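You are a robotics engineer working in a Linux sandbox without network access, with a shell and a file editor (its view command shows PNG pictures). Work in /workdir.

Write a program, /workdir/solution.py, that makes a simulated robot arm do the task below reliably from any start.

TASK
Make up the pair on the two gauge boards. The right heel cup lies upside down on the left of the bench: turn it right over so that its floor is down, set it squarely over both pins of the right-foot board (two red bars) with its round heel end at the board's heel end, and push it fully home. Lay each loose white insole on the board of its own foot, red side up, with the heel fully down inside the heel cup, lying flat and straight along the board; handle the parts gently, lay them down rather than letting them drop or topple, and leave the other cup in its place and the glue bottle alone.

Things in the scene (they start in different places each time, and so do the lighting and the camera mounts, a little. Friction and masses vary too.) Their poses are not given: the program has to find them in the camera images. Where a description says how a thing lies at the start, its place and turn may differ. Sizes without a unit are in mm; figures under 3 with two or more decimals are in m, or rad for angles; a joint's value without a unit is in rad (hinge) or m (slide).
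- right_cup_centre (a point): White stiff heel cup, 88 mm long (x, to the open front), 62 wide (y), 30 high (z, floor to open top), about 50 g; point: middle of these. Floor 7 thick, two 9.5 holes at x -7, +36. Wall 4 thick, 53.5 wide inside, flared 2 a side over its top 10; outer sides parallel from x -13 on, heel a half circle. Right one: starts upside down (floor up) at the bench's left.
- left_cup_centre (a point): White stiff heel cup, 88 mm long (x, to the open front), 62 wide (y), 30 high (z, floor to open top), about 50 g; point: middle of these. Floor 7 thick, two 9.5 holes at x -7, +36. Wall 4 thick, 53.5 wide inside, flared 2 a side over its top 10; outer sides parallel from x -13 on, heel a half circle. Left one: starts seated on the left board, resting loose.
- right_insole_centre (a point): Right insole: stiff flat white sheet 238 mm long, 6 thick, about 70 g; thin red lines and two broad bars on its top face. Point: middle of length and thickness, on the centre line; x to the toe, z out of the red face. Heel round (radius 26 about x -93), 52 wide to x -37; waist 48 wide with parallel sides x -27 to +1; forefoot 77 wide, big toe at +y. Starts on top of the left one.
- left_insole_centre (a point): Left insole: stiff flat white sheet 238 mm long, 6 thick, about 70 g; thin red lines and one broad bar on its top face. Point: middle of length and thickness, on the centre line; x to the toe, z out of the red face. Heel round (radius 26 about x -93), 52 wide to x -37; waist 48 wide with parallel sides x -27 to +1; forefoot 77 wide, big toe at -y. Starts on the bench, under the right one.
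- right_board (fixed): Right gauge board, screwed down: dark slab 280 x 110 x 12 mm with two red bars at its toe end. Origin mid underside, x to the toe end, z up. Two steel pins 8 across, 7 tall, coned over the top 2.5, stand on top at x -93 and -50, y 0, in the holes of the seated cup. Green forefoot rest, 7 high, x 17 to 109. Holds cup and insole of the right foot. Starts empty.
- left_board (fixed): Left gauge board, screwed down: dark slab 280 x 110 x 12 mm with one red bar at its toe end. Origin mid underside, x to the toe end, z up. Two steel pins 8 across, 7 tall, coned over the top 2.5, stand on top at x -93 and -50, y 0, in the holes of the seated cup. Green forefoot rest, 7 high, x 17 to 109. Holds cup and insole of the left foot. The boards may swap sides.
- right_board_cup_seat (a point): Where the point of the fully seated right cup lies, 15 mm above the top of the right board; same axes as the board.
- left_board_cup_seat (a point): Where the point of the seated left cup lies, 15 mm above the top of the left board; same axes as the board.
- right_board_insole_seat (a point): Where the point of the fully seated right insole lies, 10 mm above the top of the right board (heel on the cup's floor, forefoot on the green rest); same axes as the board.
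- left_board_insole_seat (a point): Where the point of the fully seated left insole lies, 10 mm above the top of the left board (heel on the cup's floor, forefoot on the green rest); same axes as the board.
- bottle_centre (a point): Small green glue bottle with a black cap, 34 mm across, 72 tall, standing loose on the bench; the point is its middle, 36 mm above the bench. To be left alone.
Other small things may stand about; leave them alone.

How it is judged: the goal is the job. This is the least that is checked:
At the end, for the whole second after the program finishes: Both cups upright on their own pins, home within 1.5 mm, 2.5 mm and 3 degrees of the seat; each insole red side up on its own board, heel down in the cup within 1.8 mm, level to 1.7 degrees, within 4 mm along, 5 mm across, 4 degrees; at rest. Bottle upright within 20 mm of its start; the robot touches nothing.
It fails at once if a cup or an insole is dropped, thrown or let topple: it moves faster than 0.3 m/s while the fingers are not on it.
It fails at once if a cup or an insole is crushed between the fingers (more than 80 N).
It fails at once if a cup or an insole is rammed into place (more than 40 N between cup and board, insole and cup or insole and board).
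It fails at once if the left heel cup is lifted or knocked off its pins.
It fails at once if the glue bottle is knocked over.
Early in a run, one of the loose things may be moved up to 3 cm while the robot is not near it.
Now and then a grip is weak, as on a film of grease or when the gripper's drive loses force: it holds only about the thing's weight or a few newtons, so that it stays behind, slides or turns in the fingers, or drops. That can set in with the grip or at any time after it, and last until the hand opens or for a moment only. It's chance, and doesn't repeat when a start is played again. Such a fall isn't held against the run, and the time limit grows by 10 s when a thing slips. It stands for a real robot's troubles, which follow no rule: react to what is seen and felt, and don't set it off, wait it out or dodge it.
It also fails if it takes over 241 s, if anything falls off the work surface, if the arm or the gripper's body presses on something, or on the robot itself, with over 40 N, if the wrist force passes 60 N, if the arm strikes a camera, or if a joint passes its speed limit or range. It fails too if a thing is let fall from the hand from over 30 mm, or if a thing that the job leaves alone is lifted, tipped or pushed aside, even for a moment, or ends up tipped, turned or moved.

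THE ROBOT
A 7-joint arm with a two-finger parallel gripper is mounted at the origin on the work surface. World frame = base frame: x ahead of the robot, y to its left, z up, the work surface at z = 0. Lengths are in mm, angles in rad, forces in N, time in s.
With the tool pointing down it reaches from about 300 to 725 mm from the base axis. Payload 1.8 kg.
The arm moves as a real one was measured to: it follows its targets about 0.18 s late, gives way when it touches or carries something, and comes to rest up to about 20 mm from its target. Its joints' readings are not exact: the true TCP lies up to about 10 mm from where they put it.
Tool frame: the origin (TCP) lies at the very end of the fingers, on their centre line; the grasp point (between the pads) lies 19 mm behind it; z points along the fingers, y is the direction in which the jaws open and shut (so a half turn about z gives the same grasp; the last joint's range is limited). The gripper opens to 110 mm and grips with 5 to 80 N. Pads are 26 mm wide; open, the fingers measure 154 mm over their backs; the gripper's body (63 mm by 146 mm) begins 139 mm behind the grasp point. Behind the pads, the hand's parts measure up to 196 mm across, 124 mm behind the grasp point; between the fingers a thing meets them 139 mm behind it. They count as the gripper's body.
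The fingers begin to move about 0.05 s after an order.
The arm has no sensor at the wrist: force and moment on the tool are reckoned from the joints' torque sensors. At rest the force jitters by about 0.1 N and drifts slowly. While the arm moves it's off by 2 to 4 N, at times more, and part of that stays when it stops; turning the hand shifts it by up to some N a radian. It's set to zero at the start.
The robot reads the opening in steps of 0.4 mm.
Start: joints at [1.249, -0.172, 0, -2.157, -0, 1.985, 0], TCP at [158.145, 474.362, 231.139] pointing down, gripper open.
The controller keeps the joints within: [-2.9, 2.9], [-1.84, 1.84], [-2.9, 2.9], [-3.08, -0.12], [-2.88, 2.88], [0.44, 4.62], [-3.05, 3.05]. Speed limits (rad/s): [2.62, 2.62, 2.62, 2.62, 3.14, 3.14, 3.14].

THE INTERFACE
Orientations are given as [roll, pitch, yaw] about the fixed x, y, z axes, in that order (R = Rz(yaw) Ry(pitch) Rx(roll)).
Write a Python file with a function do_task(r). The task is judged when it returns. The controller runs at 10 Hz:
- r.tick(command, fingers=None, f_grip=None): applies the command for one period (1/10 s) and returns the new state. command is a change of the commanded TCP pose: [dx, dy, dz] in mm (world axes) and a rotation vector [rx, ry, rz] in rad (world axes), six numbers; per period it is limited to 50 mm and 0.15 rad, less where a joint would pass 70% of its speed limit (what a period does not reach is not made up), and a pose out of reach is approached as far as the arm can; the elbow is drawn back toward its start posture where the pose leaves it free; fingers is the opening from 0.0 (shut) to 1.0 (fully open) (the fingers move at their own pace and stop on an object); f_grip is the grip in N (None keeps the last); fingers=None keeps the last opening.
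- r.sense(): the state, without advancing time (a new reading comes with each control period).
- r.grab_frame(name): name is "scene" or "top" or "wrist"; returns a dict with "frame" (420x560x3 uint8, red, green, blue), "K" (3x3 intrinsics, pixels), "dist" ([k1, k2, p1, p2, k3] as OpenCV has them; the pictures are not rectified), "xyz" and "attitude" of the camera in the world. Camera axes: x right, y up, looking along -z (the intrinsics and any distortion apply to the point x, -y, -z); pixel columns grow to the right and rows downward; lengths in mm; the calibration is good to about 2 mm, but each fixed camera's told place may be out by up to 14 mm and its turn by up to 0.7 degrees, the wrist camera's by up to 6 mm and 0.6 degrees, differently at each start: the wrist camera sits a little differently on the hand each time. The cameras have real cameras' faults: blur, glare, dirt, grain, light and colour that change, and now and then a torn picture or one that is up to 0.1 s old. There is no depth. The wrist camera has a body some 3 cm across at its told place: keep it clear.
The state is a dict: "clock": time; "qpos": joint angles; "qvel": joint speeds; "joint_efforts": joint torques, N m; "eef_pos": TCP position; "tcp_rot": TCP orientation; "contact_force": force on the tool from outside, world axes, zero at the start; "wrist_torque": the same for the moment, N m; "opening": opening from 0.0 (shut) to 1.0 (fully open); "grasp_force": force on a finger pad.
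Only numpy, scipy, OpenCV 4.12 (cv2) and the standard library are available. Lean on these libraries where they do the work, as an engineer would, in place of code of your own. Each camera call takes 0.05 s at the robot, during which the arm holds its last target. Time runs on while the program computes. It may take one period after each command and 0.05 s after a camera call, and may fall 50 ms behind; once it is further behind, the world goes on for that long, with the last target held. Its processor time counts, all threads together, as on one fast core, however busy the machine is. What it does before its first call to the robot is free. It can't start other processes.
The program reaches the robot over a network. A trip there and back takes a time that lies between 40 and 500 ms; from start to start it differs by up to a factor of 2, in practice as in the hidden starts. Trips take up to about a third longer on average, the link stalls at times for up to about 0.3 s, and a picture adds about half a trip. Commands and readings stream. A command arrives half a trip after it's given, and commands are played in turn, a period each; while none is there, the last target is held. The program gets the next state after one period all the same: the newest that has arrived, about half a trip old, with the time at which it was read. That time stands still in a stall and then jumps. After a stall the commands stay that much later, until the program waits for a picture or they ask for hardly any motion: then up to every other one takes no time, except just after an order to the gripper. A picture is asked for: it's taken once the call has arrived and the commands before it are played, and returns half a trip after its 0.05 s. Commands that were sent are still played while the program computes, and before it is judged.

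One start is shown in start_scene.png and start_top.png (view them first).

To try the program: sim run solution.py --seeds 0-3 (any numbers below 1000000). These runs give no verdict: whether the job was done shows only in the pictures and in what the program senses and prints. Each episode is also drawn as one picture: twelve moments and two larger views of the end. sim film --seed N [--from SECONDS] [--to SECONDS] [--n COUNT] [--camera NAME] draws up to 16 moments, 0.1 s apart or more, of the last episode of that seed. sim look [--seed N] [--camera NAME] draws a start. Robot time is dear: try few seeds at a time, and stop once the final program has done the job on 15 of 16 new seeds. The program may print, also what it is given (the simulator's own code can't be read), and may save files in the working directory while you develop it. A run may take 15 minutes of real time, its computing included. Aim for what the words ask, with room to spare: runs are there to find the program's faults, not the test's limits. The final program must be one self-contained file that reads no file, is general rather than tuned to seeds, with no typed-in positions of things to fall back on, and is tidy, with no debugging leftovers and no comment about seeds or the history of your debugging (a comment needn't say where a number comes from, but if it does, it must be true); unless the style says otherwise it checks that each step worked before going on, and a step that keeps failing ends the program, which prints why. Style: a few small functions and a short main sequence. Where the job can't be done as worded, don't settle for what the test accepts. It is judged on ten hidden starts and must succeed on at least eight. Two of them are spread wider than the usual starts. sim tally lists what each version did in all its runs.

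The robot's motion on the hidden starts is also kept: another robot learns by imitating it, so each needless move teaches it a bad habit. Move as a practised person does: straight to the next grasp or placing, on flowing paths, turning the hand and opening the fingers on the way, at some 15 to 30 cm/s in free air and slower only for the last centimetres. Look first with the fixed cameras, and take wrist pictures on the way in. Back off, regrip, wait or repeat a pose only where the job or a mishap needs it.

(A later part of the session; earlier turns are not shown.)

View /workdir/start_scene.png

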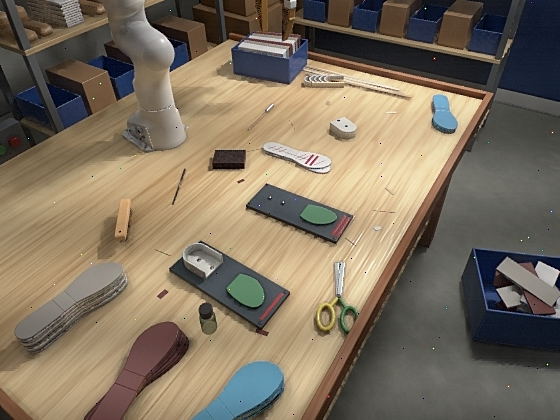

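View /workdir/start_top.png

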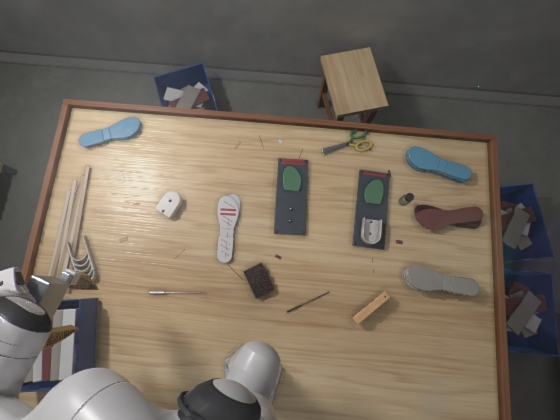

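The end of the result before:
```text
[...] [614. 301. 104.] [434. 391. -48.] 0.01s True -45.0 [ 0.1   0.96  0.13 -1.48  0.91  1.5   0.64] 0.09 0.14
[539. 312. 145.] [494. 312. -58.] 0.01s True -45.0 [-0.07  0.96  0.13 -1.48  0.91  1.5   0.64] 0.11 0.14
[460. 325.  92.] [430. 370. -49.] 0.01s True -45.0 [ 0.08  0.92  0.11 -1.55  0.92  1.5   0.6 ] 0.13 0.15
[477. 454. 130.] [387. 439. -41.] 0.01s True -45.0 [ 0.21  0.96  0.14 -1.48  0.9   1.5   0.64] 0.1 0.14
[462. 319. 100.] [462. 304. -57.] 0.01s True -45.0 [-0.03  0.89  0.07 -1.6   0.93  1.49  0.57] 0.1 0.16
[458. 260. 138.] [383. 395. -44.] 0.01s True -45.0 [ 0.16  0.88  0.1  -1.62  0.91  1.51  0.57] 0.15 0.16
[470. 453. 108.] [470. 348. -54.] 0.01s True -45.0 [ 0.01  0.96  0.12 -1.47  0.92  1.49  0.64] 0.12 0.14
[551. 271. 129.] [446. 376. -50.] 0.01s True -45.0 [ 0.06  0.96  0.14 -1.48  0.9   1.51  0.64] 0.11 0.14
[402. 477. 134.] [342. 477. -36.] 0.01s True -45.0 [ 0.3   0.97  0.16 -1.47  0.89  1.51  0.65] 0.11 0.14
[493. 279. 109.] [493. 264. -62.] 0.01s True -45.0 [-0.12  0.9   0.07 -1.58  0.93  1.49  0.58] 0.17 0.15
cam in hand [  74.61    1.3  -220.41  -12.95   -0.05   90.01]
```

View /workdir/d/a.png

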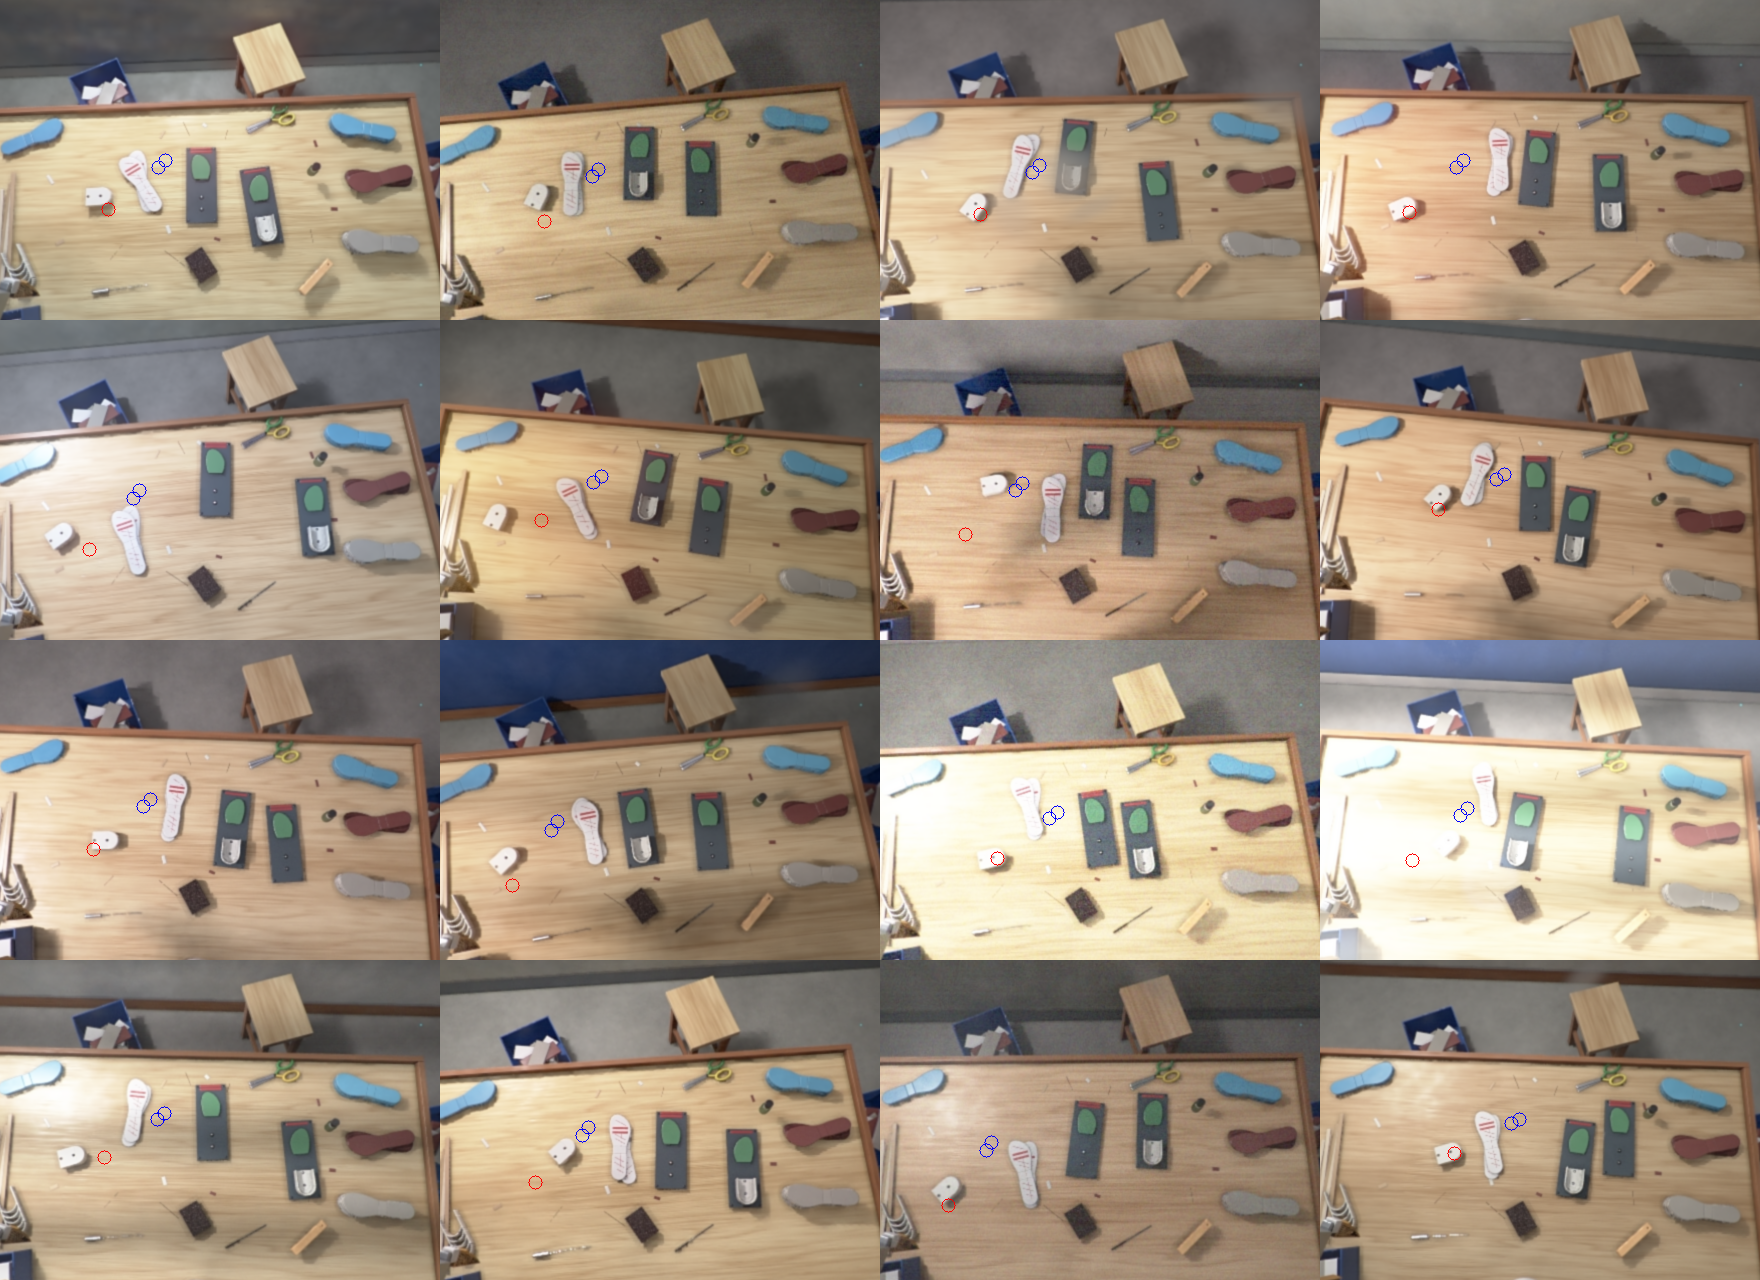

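```bash
cd /workdir && sim run dev.py --seeds 6-9 2>&1 | cut -c1-170
```

```text
seed 6: ran (66.59 s, 1.82 s of it while the program computed)
  peaks (forces smoothed over 0.04 s; joint_speed as a share of its limit): {'wrist_N': 11.7, 'joint_speed': 0.46}
  printed:
      5.8 #38 pinpoint heel cup [628.2  299.98  17.53 179.65   0.76 101.95] 0.91
      7.4 #53 settle 2.0 n=3 [ 0.82  0.96  0.57  0.12 -0.07  0.11]
      8.1 #60 grip 59.57 30.0 [ 1.52  1.71  2.05  0.11 -0.01  0.04] [-1.6  -3.6  -0.32]
     11.9 #94 in_hand heel cup [ 2.09 -0.28  1.11  0.15  0.44  0.97] 0.8
     13.8 #112 touch [430.83 393.83  27.36] [ 0.4   0.12 12.78] [-0.73 -5.25  5.25]
     18.3 #153 pinpoint heel cup [ 433.06  379.67   42.5   -74.54   89.14 -122.93] 0.88
     21.6 #185 settle 2.0 n=20 [-3.57 -2.26 -0.38 -0.65  0.13  0.65]
     22.4 #193 grip 58.87 30.0 [-1.51 -0.38  5.36  0.85  0.46  0.19] [-3.1  -1.79 -1.99]
     27.0 #235 in_hand heel cup [ 5.45 -0.73  4.36  0.04  2.97  0.83] 0.96
     27.0 #235 pinpoint right board [ 523.3  -216.15    3.73   -0.38   -1.08   -3.86] 0.91
     29.1 #254 settle 1.2 n=12 [ 0.03 -0.41  0.28 -0.04 -0.04 -0.02]
     30.3 #266 touch [ 422.58 -210.46   31.18] [ 0.76 -0.49  5.52] [-0.42 -2.68  3.61]
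     31.3 #276 pressed [ 0.35 -0.1   1.2   0.29] [-0.73 -1.95 12.78]
     32.0 #280 check [ 0.47 -0.37  1.87  0.06 -0.39  0.24] 0.96
    The heel cup is seated: 0.5 mm along, -0.3 across, 1.9 up, 0.5 degrees.
     34.9 #305 pinpoint right insole [548.19  93.04  11.67   0.19  -0.58   0.36] 0.96
     37.2 #327 touch [535.27  92.57   3.7 ] [ 0.06 -0.4   5.66] [-0.58 -2.55  3.84]
     38.7 #342 settle 0.9 n=7 [ 0.85  0.06  0.19 -0.   -0.19  0.  ]
     39.5 #350 grip 45.55 18.0 [ 0.16  0.08 -0.14  0.04 -0.07  0.01] [ 0.03 -2.98  1.27]
     42.5 #376 in_hand right insole [ 1.16 -0.79  0.45  0.34 -0.02 -0.07] 0.95
     42.5 #376 pinpoint right board [ 522.99 -213.23    5.76   -0.1    -0.74   -3.86] 0.75
     44.8 #398 settle 1.2 n=12 [ 0.79  0.46  1.31  0.04 -0.19  0.01]
     46.6 #416 touch [ 503.63 -213.07   23.39] [ 0.08 -0.45  7.85] [-1.39 -1.59  9.18]
     47.4 #424 pressed [ 1.46 -0.6  -2.75  0.28] [-0.26 -2.59  5.25]
     48.2 #428 check [ 1.52 -0.73 -2.56  0.07  0.05 -0.12] 0.9
    The right insole is seated: 1.5 mm along, -0.6 across, -2.6 up, 0.1 degrees.
     51.0 #452 pinpoint left insole [565.51  94.     6.64   0.12  -0.86  -5.29] 0.97
     53.1 #472 touch [553.73  95.49   3.72] [1.13 0.3  7.77] [-0.91 -1.83  4.84]
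    The grip feels weak; taking hold again.
     55.4 #495 grip 44.15 18.51 [ 0.63 -2.07  0.32 -0.17 -0.08 -0.1 ] [ 0.93 -3.    1.11]
     57.9 #517 in_hand left insole [-1.73 -0.68  1.08  0.61 -0.42 -0.05] 0.94
     57.9 #517 pinpoint left board [652.54 -57.71   6.06  -0.5   -0.81  -3.3 ] 0.85
     60.2 #539 settle 1.2 n=12 [-0.63  1.64 -0.36  0.03  0.08  0.05]
     62.0 #557 touch [636.48 -58.17  23.65] [ 0.26 -1.13  8.42] [-0.72 -1.89  3.49]
     62.9 #565 pressed [ 1.11 -0.71 -2.32  0.22] [ 0.03 -2.36  4.35]
     63.6 #569 check [ 1.14 -0.84 -1.99  0.25 -0.27  0.15] 0.84
    The left insole is seated: 1.2 mm along, -0.8 across, -2.0 up, 0.4 degrees.
    Both cups and insoles are in place.
    max force 13
    rec 0473
seed 7: ran (67.96 s, 1.73 s of it while the program computed)
  peaks (forces smoothed over 0.04 s; joint_speed as a share of its limit): {'wrist_N': 11.42, 'joint_speed': 0.46}
  printed:
      5.2 #31 pinpoint heel cup [ 550.98  309.48   17.65 -179.7     0.97  143.48] 0.93
      7.3 #51 settle 2.0 n=8 [ 1.54  0.98  0.37  0.07 -0.17  0.18]
      8.0 #58 grip 59.57 30.0 [ 0.05 -0.16  0.01 -0.04 -0.03  0.12] [ 0.   -2.    0.16]
     11.7 #91 in_hand heel cup [ 0.65  0.27  0.24 -0.19  0.53  0.31] 0.7
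     13.3 #107 touch [493.16 313.76  30.7 ] [ 0.47 -0.13 11.3 ] [-2.81 -0.4   4.26]
     17.7 #148 pinpoint heel cup [ 493.26  297.9    43.56  -96.7    89.5  -154.54] 0.78
     21.0 #180 settle 2.0 n=20 [-2.18  0.78  3.03  0.63  0.43  0.15]
     21.6 #187 grip 58.87 29.99 [ 1.68  0.34  3.34  0.67 -0.3  -0.14] [-1.99 -2.22 -2.43]
     26.0 #227 in_hand heel cup [ 1.54  0.02  3.83 -0.26 -0.36  1.03] 0.86
     26.0 #227 pinpoint right board [603.01 -25.81   5.54  -0.47  -1.04   3.28] 0.95
     27.2 #237 settle 1.2 n=3 [ 0.36 -0.09 -0.39 -0.08  0.1   0.02]
     28.2 #247 touch [502.31 -31.11  35.28] [0.33 0.42 6.22] [-1.46 -2.49  3.71]
     29.2 #257 pressed [0.83 0.68 4.54 0.24] [-1.68 -1.6  11.54]
    The heel cup stopped short of its seat; lifting it to line it up again.
     31.1 #273 in_hand heel cup [-0.71  0.18  1.83 -1.28  0.49 -0.24] 0.94
     31.1 #273 pinpoint right board [602.95 -25.55   5.64  -0.37  -1.04   3.32] 0.95
     32.2 #284 settle 1.2 n=4 [ 0.51  0.13 -0.8   0.03  0.05  0.  ]
     33.4 #296 touch [502.28 -30.7   34.39] [0.18 0.54 6.15] [-0.26 -1.65  3.61]
     34.5 #306 pressed [0.76 0.3  1.77 0.29] [-1.77 -1.02 11.89]
     35.1 #310 check [ 0.53  0.2   1.25 -0.27  0.55  0.19] 0.96
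    The heel cup is seated: 0.6 mm along, 0.2 across, 1.2 up, 0.6 degrees.
     38.0 #335 pinpoint right insole [647.26 191.9   13.57   0.17  -0.66 -13.59] 0.97
     40.3 #357 touch [634.55 194.88   4.54] [-0.09 -0.08  4.62] [-0.7  -1.6   4.34]
     41.6 #371 settle 0.9 n=6 [ 0.73  0.49 -0.03  0.07 -0.16 -0.04]
     42.4 #378 grip 45.55 17.96 [ 0.28  0.35 -0.22  0.06 -0.08 -0.02] [-1.13 -2.93 -0.16]
     45.5 #404 in_hand right insole [-0.57 -0.1  -0.6   0.46  0.06 -0.14] 0.98
     45.5 #404 pinpoint right board [602.25 -25.6    5.53  -0.17  -1.15   3.42] 0.83
     46.9 #417 settle 1.2 n=3 [ 0.39  0.52 -0.45 -0.01  0.    0.03]
     48.7 #435 touch [584.29 -27.6   23.6 ] [ 0.32 -0.96  9.67] [-0.28 -0.89  2.27]
     49.5 #443 pressed [ 0.83 -0.9  -0.99  0.23] [-1.2  -1.33  6.32]
     50.1 #446 check [ 0.96 -0.89 -0.75 -0.15  0.45 -0.05] 0.89
    The right insole is seated: 0.9 mm along, -0.9 across, -0.8 up, 0.5 degrees.
     52.6 #468 pinpoint left insole [660.81 189.16   8.05   0.08  -0.68  -0.25] 0.98
     54.6 #487 touch [647.79 191.11   4.63] [-0.05  1.89  5.74] [-2.31 -2.22  4.96]
     55.6 #497 grip 45.55 18.29 [ 1.2  -3.63  0.25 -0.16 -0.07  0.04] [-0.27 -1.91  0.95]
     59.3 #530 in_hand left insole [-1.59 -0.11 -0.1   0.77  0.03 -0.43] 0.97
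     59.3 #530 pinpoint left board [ 495.71 -178.88    5.27   -0.59   -0.9    -4.83] 0.91
     61.5 #552 settle 1.2 n=12 [ 0.74 -0.48  1.57 -0.07 -0.15  0.02]
     63.3 #570 touch [ 478.47 -177.25   23.02] [ 0.36 -0.28  9.71] [-0.86 -2.34  4.46]
     64.1 #578 pressed [ 1.61 -0.16 -1.08  0.35] [-1.1  -1.32  7.3 ]
     64.9 #582 check [ 1.69 -0.37 -1.    0.41  0.35  0.09] 0.87
    The left insole is seated: 1.7 mm along, -0.2 across, -1.0 up, 0.6 degrees.
    Both cups and insoles are in place.
    max force 12
    rec 1639
seed 8: ran (65.98 s, 1.99 s of it while the program computed)
  peaks (forces smoothed over 0.04 s; joint_speed as a share of its limit): {'wrist_N': 15.15, 'joint_speed': 0.46}
  printed:
      5.7 #34 pinpoint heel cup [496.67 459.99  18.36 179.78   0.91 129.66] 0.91
      7.3 #49 settle 2.0 n=3 [-0.14  1.08 -0.24  0.1  -0.03  0.13]
      8.0 #56 grip 59.57 30.0 [ 0.28  1.49  1.59 -0.01 -0.03  0.12] [1.94 5.1  2.69]
     11.7 #89 in_hand heel cup [ 2.34  0.32 -0.71 -0.39 -0.54 -0.08] 0.51
     13.5 #106 touch [385.7  439.91  29.09] [ 0.13 -0.38 14.68] [-0.07  6.41  0.98]
     17.8 #145 pinpoint heel cup [ 391.76  423.68   42.77  -71.8    89.28 -114.22] 0.82
     20.0 #166 settle 2.0 n=9 [ 1.24 -0.14  1.15  0.25 -0.1   0.05]
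     20.9 #175 grip 58.17 23.43 [ 0.87 -0.32  5.24  1.04 -0.45  0.13] [2.5  4.18 1.29]
     25.8 #219 in_hand heel cup [-0.86 -0.59  2.72  1.73 -5.26 -1.41] 0.93
     25.8 #219 pinpoint right board [ 517.44 -262.09    4.85   -1.07   -0.84   -3.08] 0.94
     27.1 #232 settle 1.2 n=6 [ 0.68 -0.08 -0.84  0.01  0.09 -0.05]
     28.6 #246 touch [ 421.23 -256.78   33.12] [ 0.39 -0.44  8.73] [-4.19  5.62  3.33]
     29.6 #256 pressed [0.05 0.23 1.38 0.76] [-1.86  4.44  9.39]
     30.3 #260 check [ 0.04 -0.02  2.47  0.48  0.67  0.5 ] 0.96
    The heel cup is seated: 0.1 mm along, -0.1 across, 2.5 up, 1.0 degrees.
     33.5 #289 pinpoint right insole [556.24 163.98  12.86   0.1   -0.5    5.05] 0.97
     35.8 #311 touch [543.3  162.72   3.5 ] [-0.01 -0.13  4.26] [-1.73  3.9   3.4 ]
     36.9 #322 settle 0.9 n=3 [ 0.83 -0.    0.05  0.   -0.2  -0.03]
    The grip feels weak; taking hold again.
     39.0 #343 grip 44.15 18.1 [ 0.22 -0.05 -0.29  0.04 -0.08  0.  ] [-1.39  3.34  0.92]
     42.6 #375 in_hand right insole [-0.17 -0.15 -1.32  0.52 -0.5  -0.18] 0.97
     42.6 #375 pinpoint right board [ 517.99 -259.61    5.78   -0.88   -0.98   -2.89] 0.79
     44.9 #397 settle 1.2 n=12 [ 1.14  0.28  1.26  0.04 -0.22  0.03]
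     46.7 #415 touch [ 499.95 -258.48   22.96] [ 0.21 -0.38  9.47] [-0.83  5.99  4.67]
     47.5 #423 pressed [ 1.09 -0.24 -1.34  0.26] [-1.32  6.11  6.69]
     48.3 #427 check [ 1.33 -0.49 -0.92  0.49  0.59  0.07] 0.88
    The right insole is seated: 1.3 mm along, -0.4 across, -0.9 up, 0.8 degrees.
     51.8 #458 pinpoint left insole [568.55 171.4    7.78   0.01  -0.69  18.93] 0.98
     53.9 #478 touch [556.44 166.5    3.56] [ 0.17 -0.69  6.43] [-2.5   3.03  2.82]
     54.9 #488 grip 44.15 18.03 [ 1.05 -1.26  0.77 -0.2  -0.17  0.12] [-1.6   3.13 -0.14]
     57.4 #508 in_hand left insole [-0.82 -0.06 -0.25  0.79 -0.5  -0.37] 0.97
     57.4 #508 pinpoint left board [555.25  -3.39   6.35  -0.63  -0.7    2.62] 0.85
     59.6 #530 settle 1.2 n=12 [-1.21  0.46 -0.76 -0.05  0.14  0.06]
     61.5 #548 touch [537.47  -3.68  23.25] [0.47 0.06 9.09] [-2.32  4.67  4.73]
     62.3 #556 pressed [ 1.84  0.39 -1.59  0.33] [-2.82  3.89  4.98]
     63.0 #560 check [ 1.97  0.46 -1.37  1.04 -0.04  0.08] 0.88
    The left insole is seated: 2.0 mm along, 0.4 across, -1.4 up, 1.0 degrees.
    Both cups and insoles are in place.
    max force 22
    rec 3879
seed 9: ran (72.92 s, 2.26 s of it while the program computed)
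  peaks (forces smoothed over 0.04 s; joint_speed as a share of its limit): {'wrist_N': 13.42, 'joint_speed': 0.47}
  printed:
      0.8 #0 spot right insole [652.76 195.26   9.37   0.03  -0.03  17.08] 0.58
      6.3 #38 pinpoint heel cup [473.24 318.13  18.32 179.74   0.57 100.03] 0.92
      9.1 #65 settle 2.0 n=15 [ 0.09 -0.03 -0.21  0.    0.    0.02]
      9.8 #72 grip 59.57 30.0 [ 0.05  0.25 -0.17 -0.02  0.06  0.03] [-3.82 -0.46 -1.01]
     13.5 #106 in_hand heel cup [1.88 0.14 0.39 0.12 0.41 0.73] 0.65
     15.2 #121 touch [461.44 306.58  29.2 ] [0.51 0.14 9.69] [-4.02 -0.27  1.98]
     19.4 #160 pinpoint heel cup [ 461.37  290.37   42.88  -55.55   89.32 -112.66] 0.75
     22.7 #192 settle 2.0 n=20 [-1.8  -1.93  1.31  0.09 -0.15  0.47]
     23.4 #199 grip 58.52 29.96 [ 4.95 -0.07  3.38  0.37 -1.07 -0.24] [-3.7  -0.42 -2.4 ]
     27.7 #239 in_hand heel cup [ 2.52  0.21  3.89 -1.52 -0.13  1.16] 0.79
     27.7 #239 pinpoint right board [552.91 -63.42   5.44  -0.17  -0.72   4.4 ] 0.9
     29.7 #258 settle 1.2 n=12 [ 1.07  0.09  1.81  0.02 -0.25  0.01]
     30.7 #268 touch [453.7  -70.93  38.28] [0.76 0.23 6.38] [-3.39 -1.82  2.08]
     31.7 #278 pressed [0.69 0.11 4.64 0.37] [-3.95 -0.17 11.44]
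    The heel cup stopped short of its seat; lifting it to line it up again.
     33.6 #294 in_hand heel cup [-0.95  0.34  2.54 -2.03  0.3  -0.43] 0.94
     33.6 #294 pinpoint right board [552.92 -64.17   5.22  -0.45  -0.73   4.37] 0.9
     35.7 #313 settle 1.2 n=12 [-0.73 -0.41  0.71 -0.01 -0.12 -0.02]
     36.8 #325 touch [453.73 -71.37  37.02] [0.57 0.16 5.57] [-4.18 -2.54  2.06]
     37.9 #335 pressed [0.31 0.04 1.14 0.46] [-5.63 -0.62 12.68]
     38.6 #339 check [ 0.01 -0.19  0.75 -0.06  0.   -0.01] 0.97
    The heel cup is seated: 0.0 mm along, -0.2 across, 0.7 up, 0.1 degrees.
     41.7 #366 pinpoint right insole [647.11 188.82  13.48   0.3   -0.56  15.62] 0.92
     44.0 #388 touch [634.65 184.9    4.84] [ 0.04 -0.44  4.98] [-2.39 -1.87  1.99]
     46.3 #411 settle 0.9 n=15 [ 0.18  0.51 -0.6   0.05 -0.07  0.01]
     47.0 #418 grip 45.55 18.03 [-0.12  0.01 -0.52  0.02 -0.01 -0.01] [-1.28 -2.27 -0.16]
     50.1 #446 in_hand right insole [ 1.27 -0.4   0.31 -0.38  0.11 -0.93] 0.96
     50.1 #446 pinpoint right board [552.31 -62.58   4.89  -0.58  -1.07   4.37] 0.85
     51.5 #459 settle 1.2 n=3 [-0.03  0.93 -0.61  0.01  0.09  0.11]
     53.3 #477 touch [532.28 -63.99  23.29] [ 0.32 -0.2   9.66] [-1.93 -2.17  2.02]
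     54.1 #485 pressed [ 0.99 -0.02 -0.97  0.22] [-3.13 -2.03  4.94]
     54.7 #488 check [ 1.13  0.02 -0.7   0.33  0.44 -0.04] 0.86
    The right insole is seated: 1.1 mm along, -0.1 across, -0.7 up, 0.6 degrees.
     57.5 #513 pinpoint left insole [636.25 182.17   7.8    0.36  -1.11   5.52] 0.95
     59.6 #532 touch [622.47 180.91   4.69] [-0.88 -0.03  6.15] [-2.87 -1.53  2.75]
     60.5 #541 grip 45.55 18.15 [ 1.33 -4.32  0.08 -0.14 -0.05 -0.36] [-2.1  -2.97  0.88]
     64.2 #575 in_hand left insole [-0.58 -0.35 -0.06  0.67 -0.07 -0.92] 0.97
     64.2 #575 pinpoint left board [ 505.08 -215.43    5.39   -0.97   -0.81    2.38] 0.88
     66.5 #597 settle 1.2 n=12 [ 1.01 -0.7   1.64 -0.11 -0.15  0.06]
     68.2 #614 touch [ 485.83 -215.63   23.36] [ 0.25 -0.03  7.69] [-2.74 -1.1   3.97]
     69.0 #622 pressed [ 0.96  0.28 -0.83  0.17] [-2.6  -1.51  4.62]
     69.8 #626 check [ 1.09  0.22 -0.91  0.81  0.17 -0.01] 0.85
    The left insole is seated: 1.1 mm along, 0.2 across, -0.9 up, 0.8 degrees.
    Both cups and insoles are in place.
    max force 14
    rec 5564
seed 6 drawn, picture: /workdir/pics/film_33_6.png
seed 7 drawn, picture: /workdir/pics/film_33_7.png
seed 8 drawn, picture: /workdir/pics/film_33_8.png
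seed 9 drawn, picture: /workdir/pics/film_33_9.png
4 run
```

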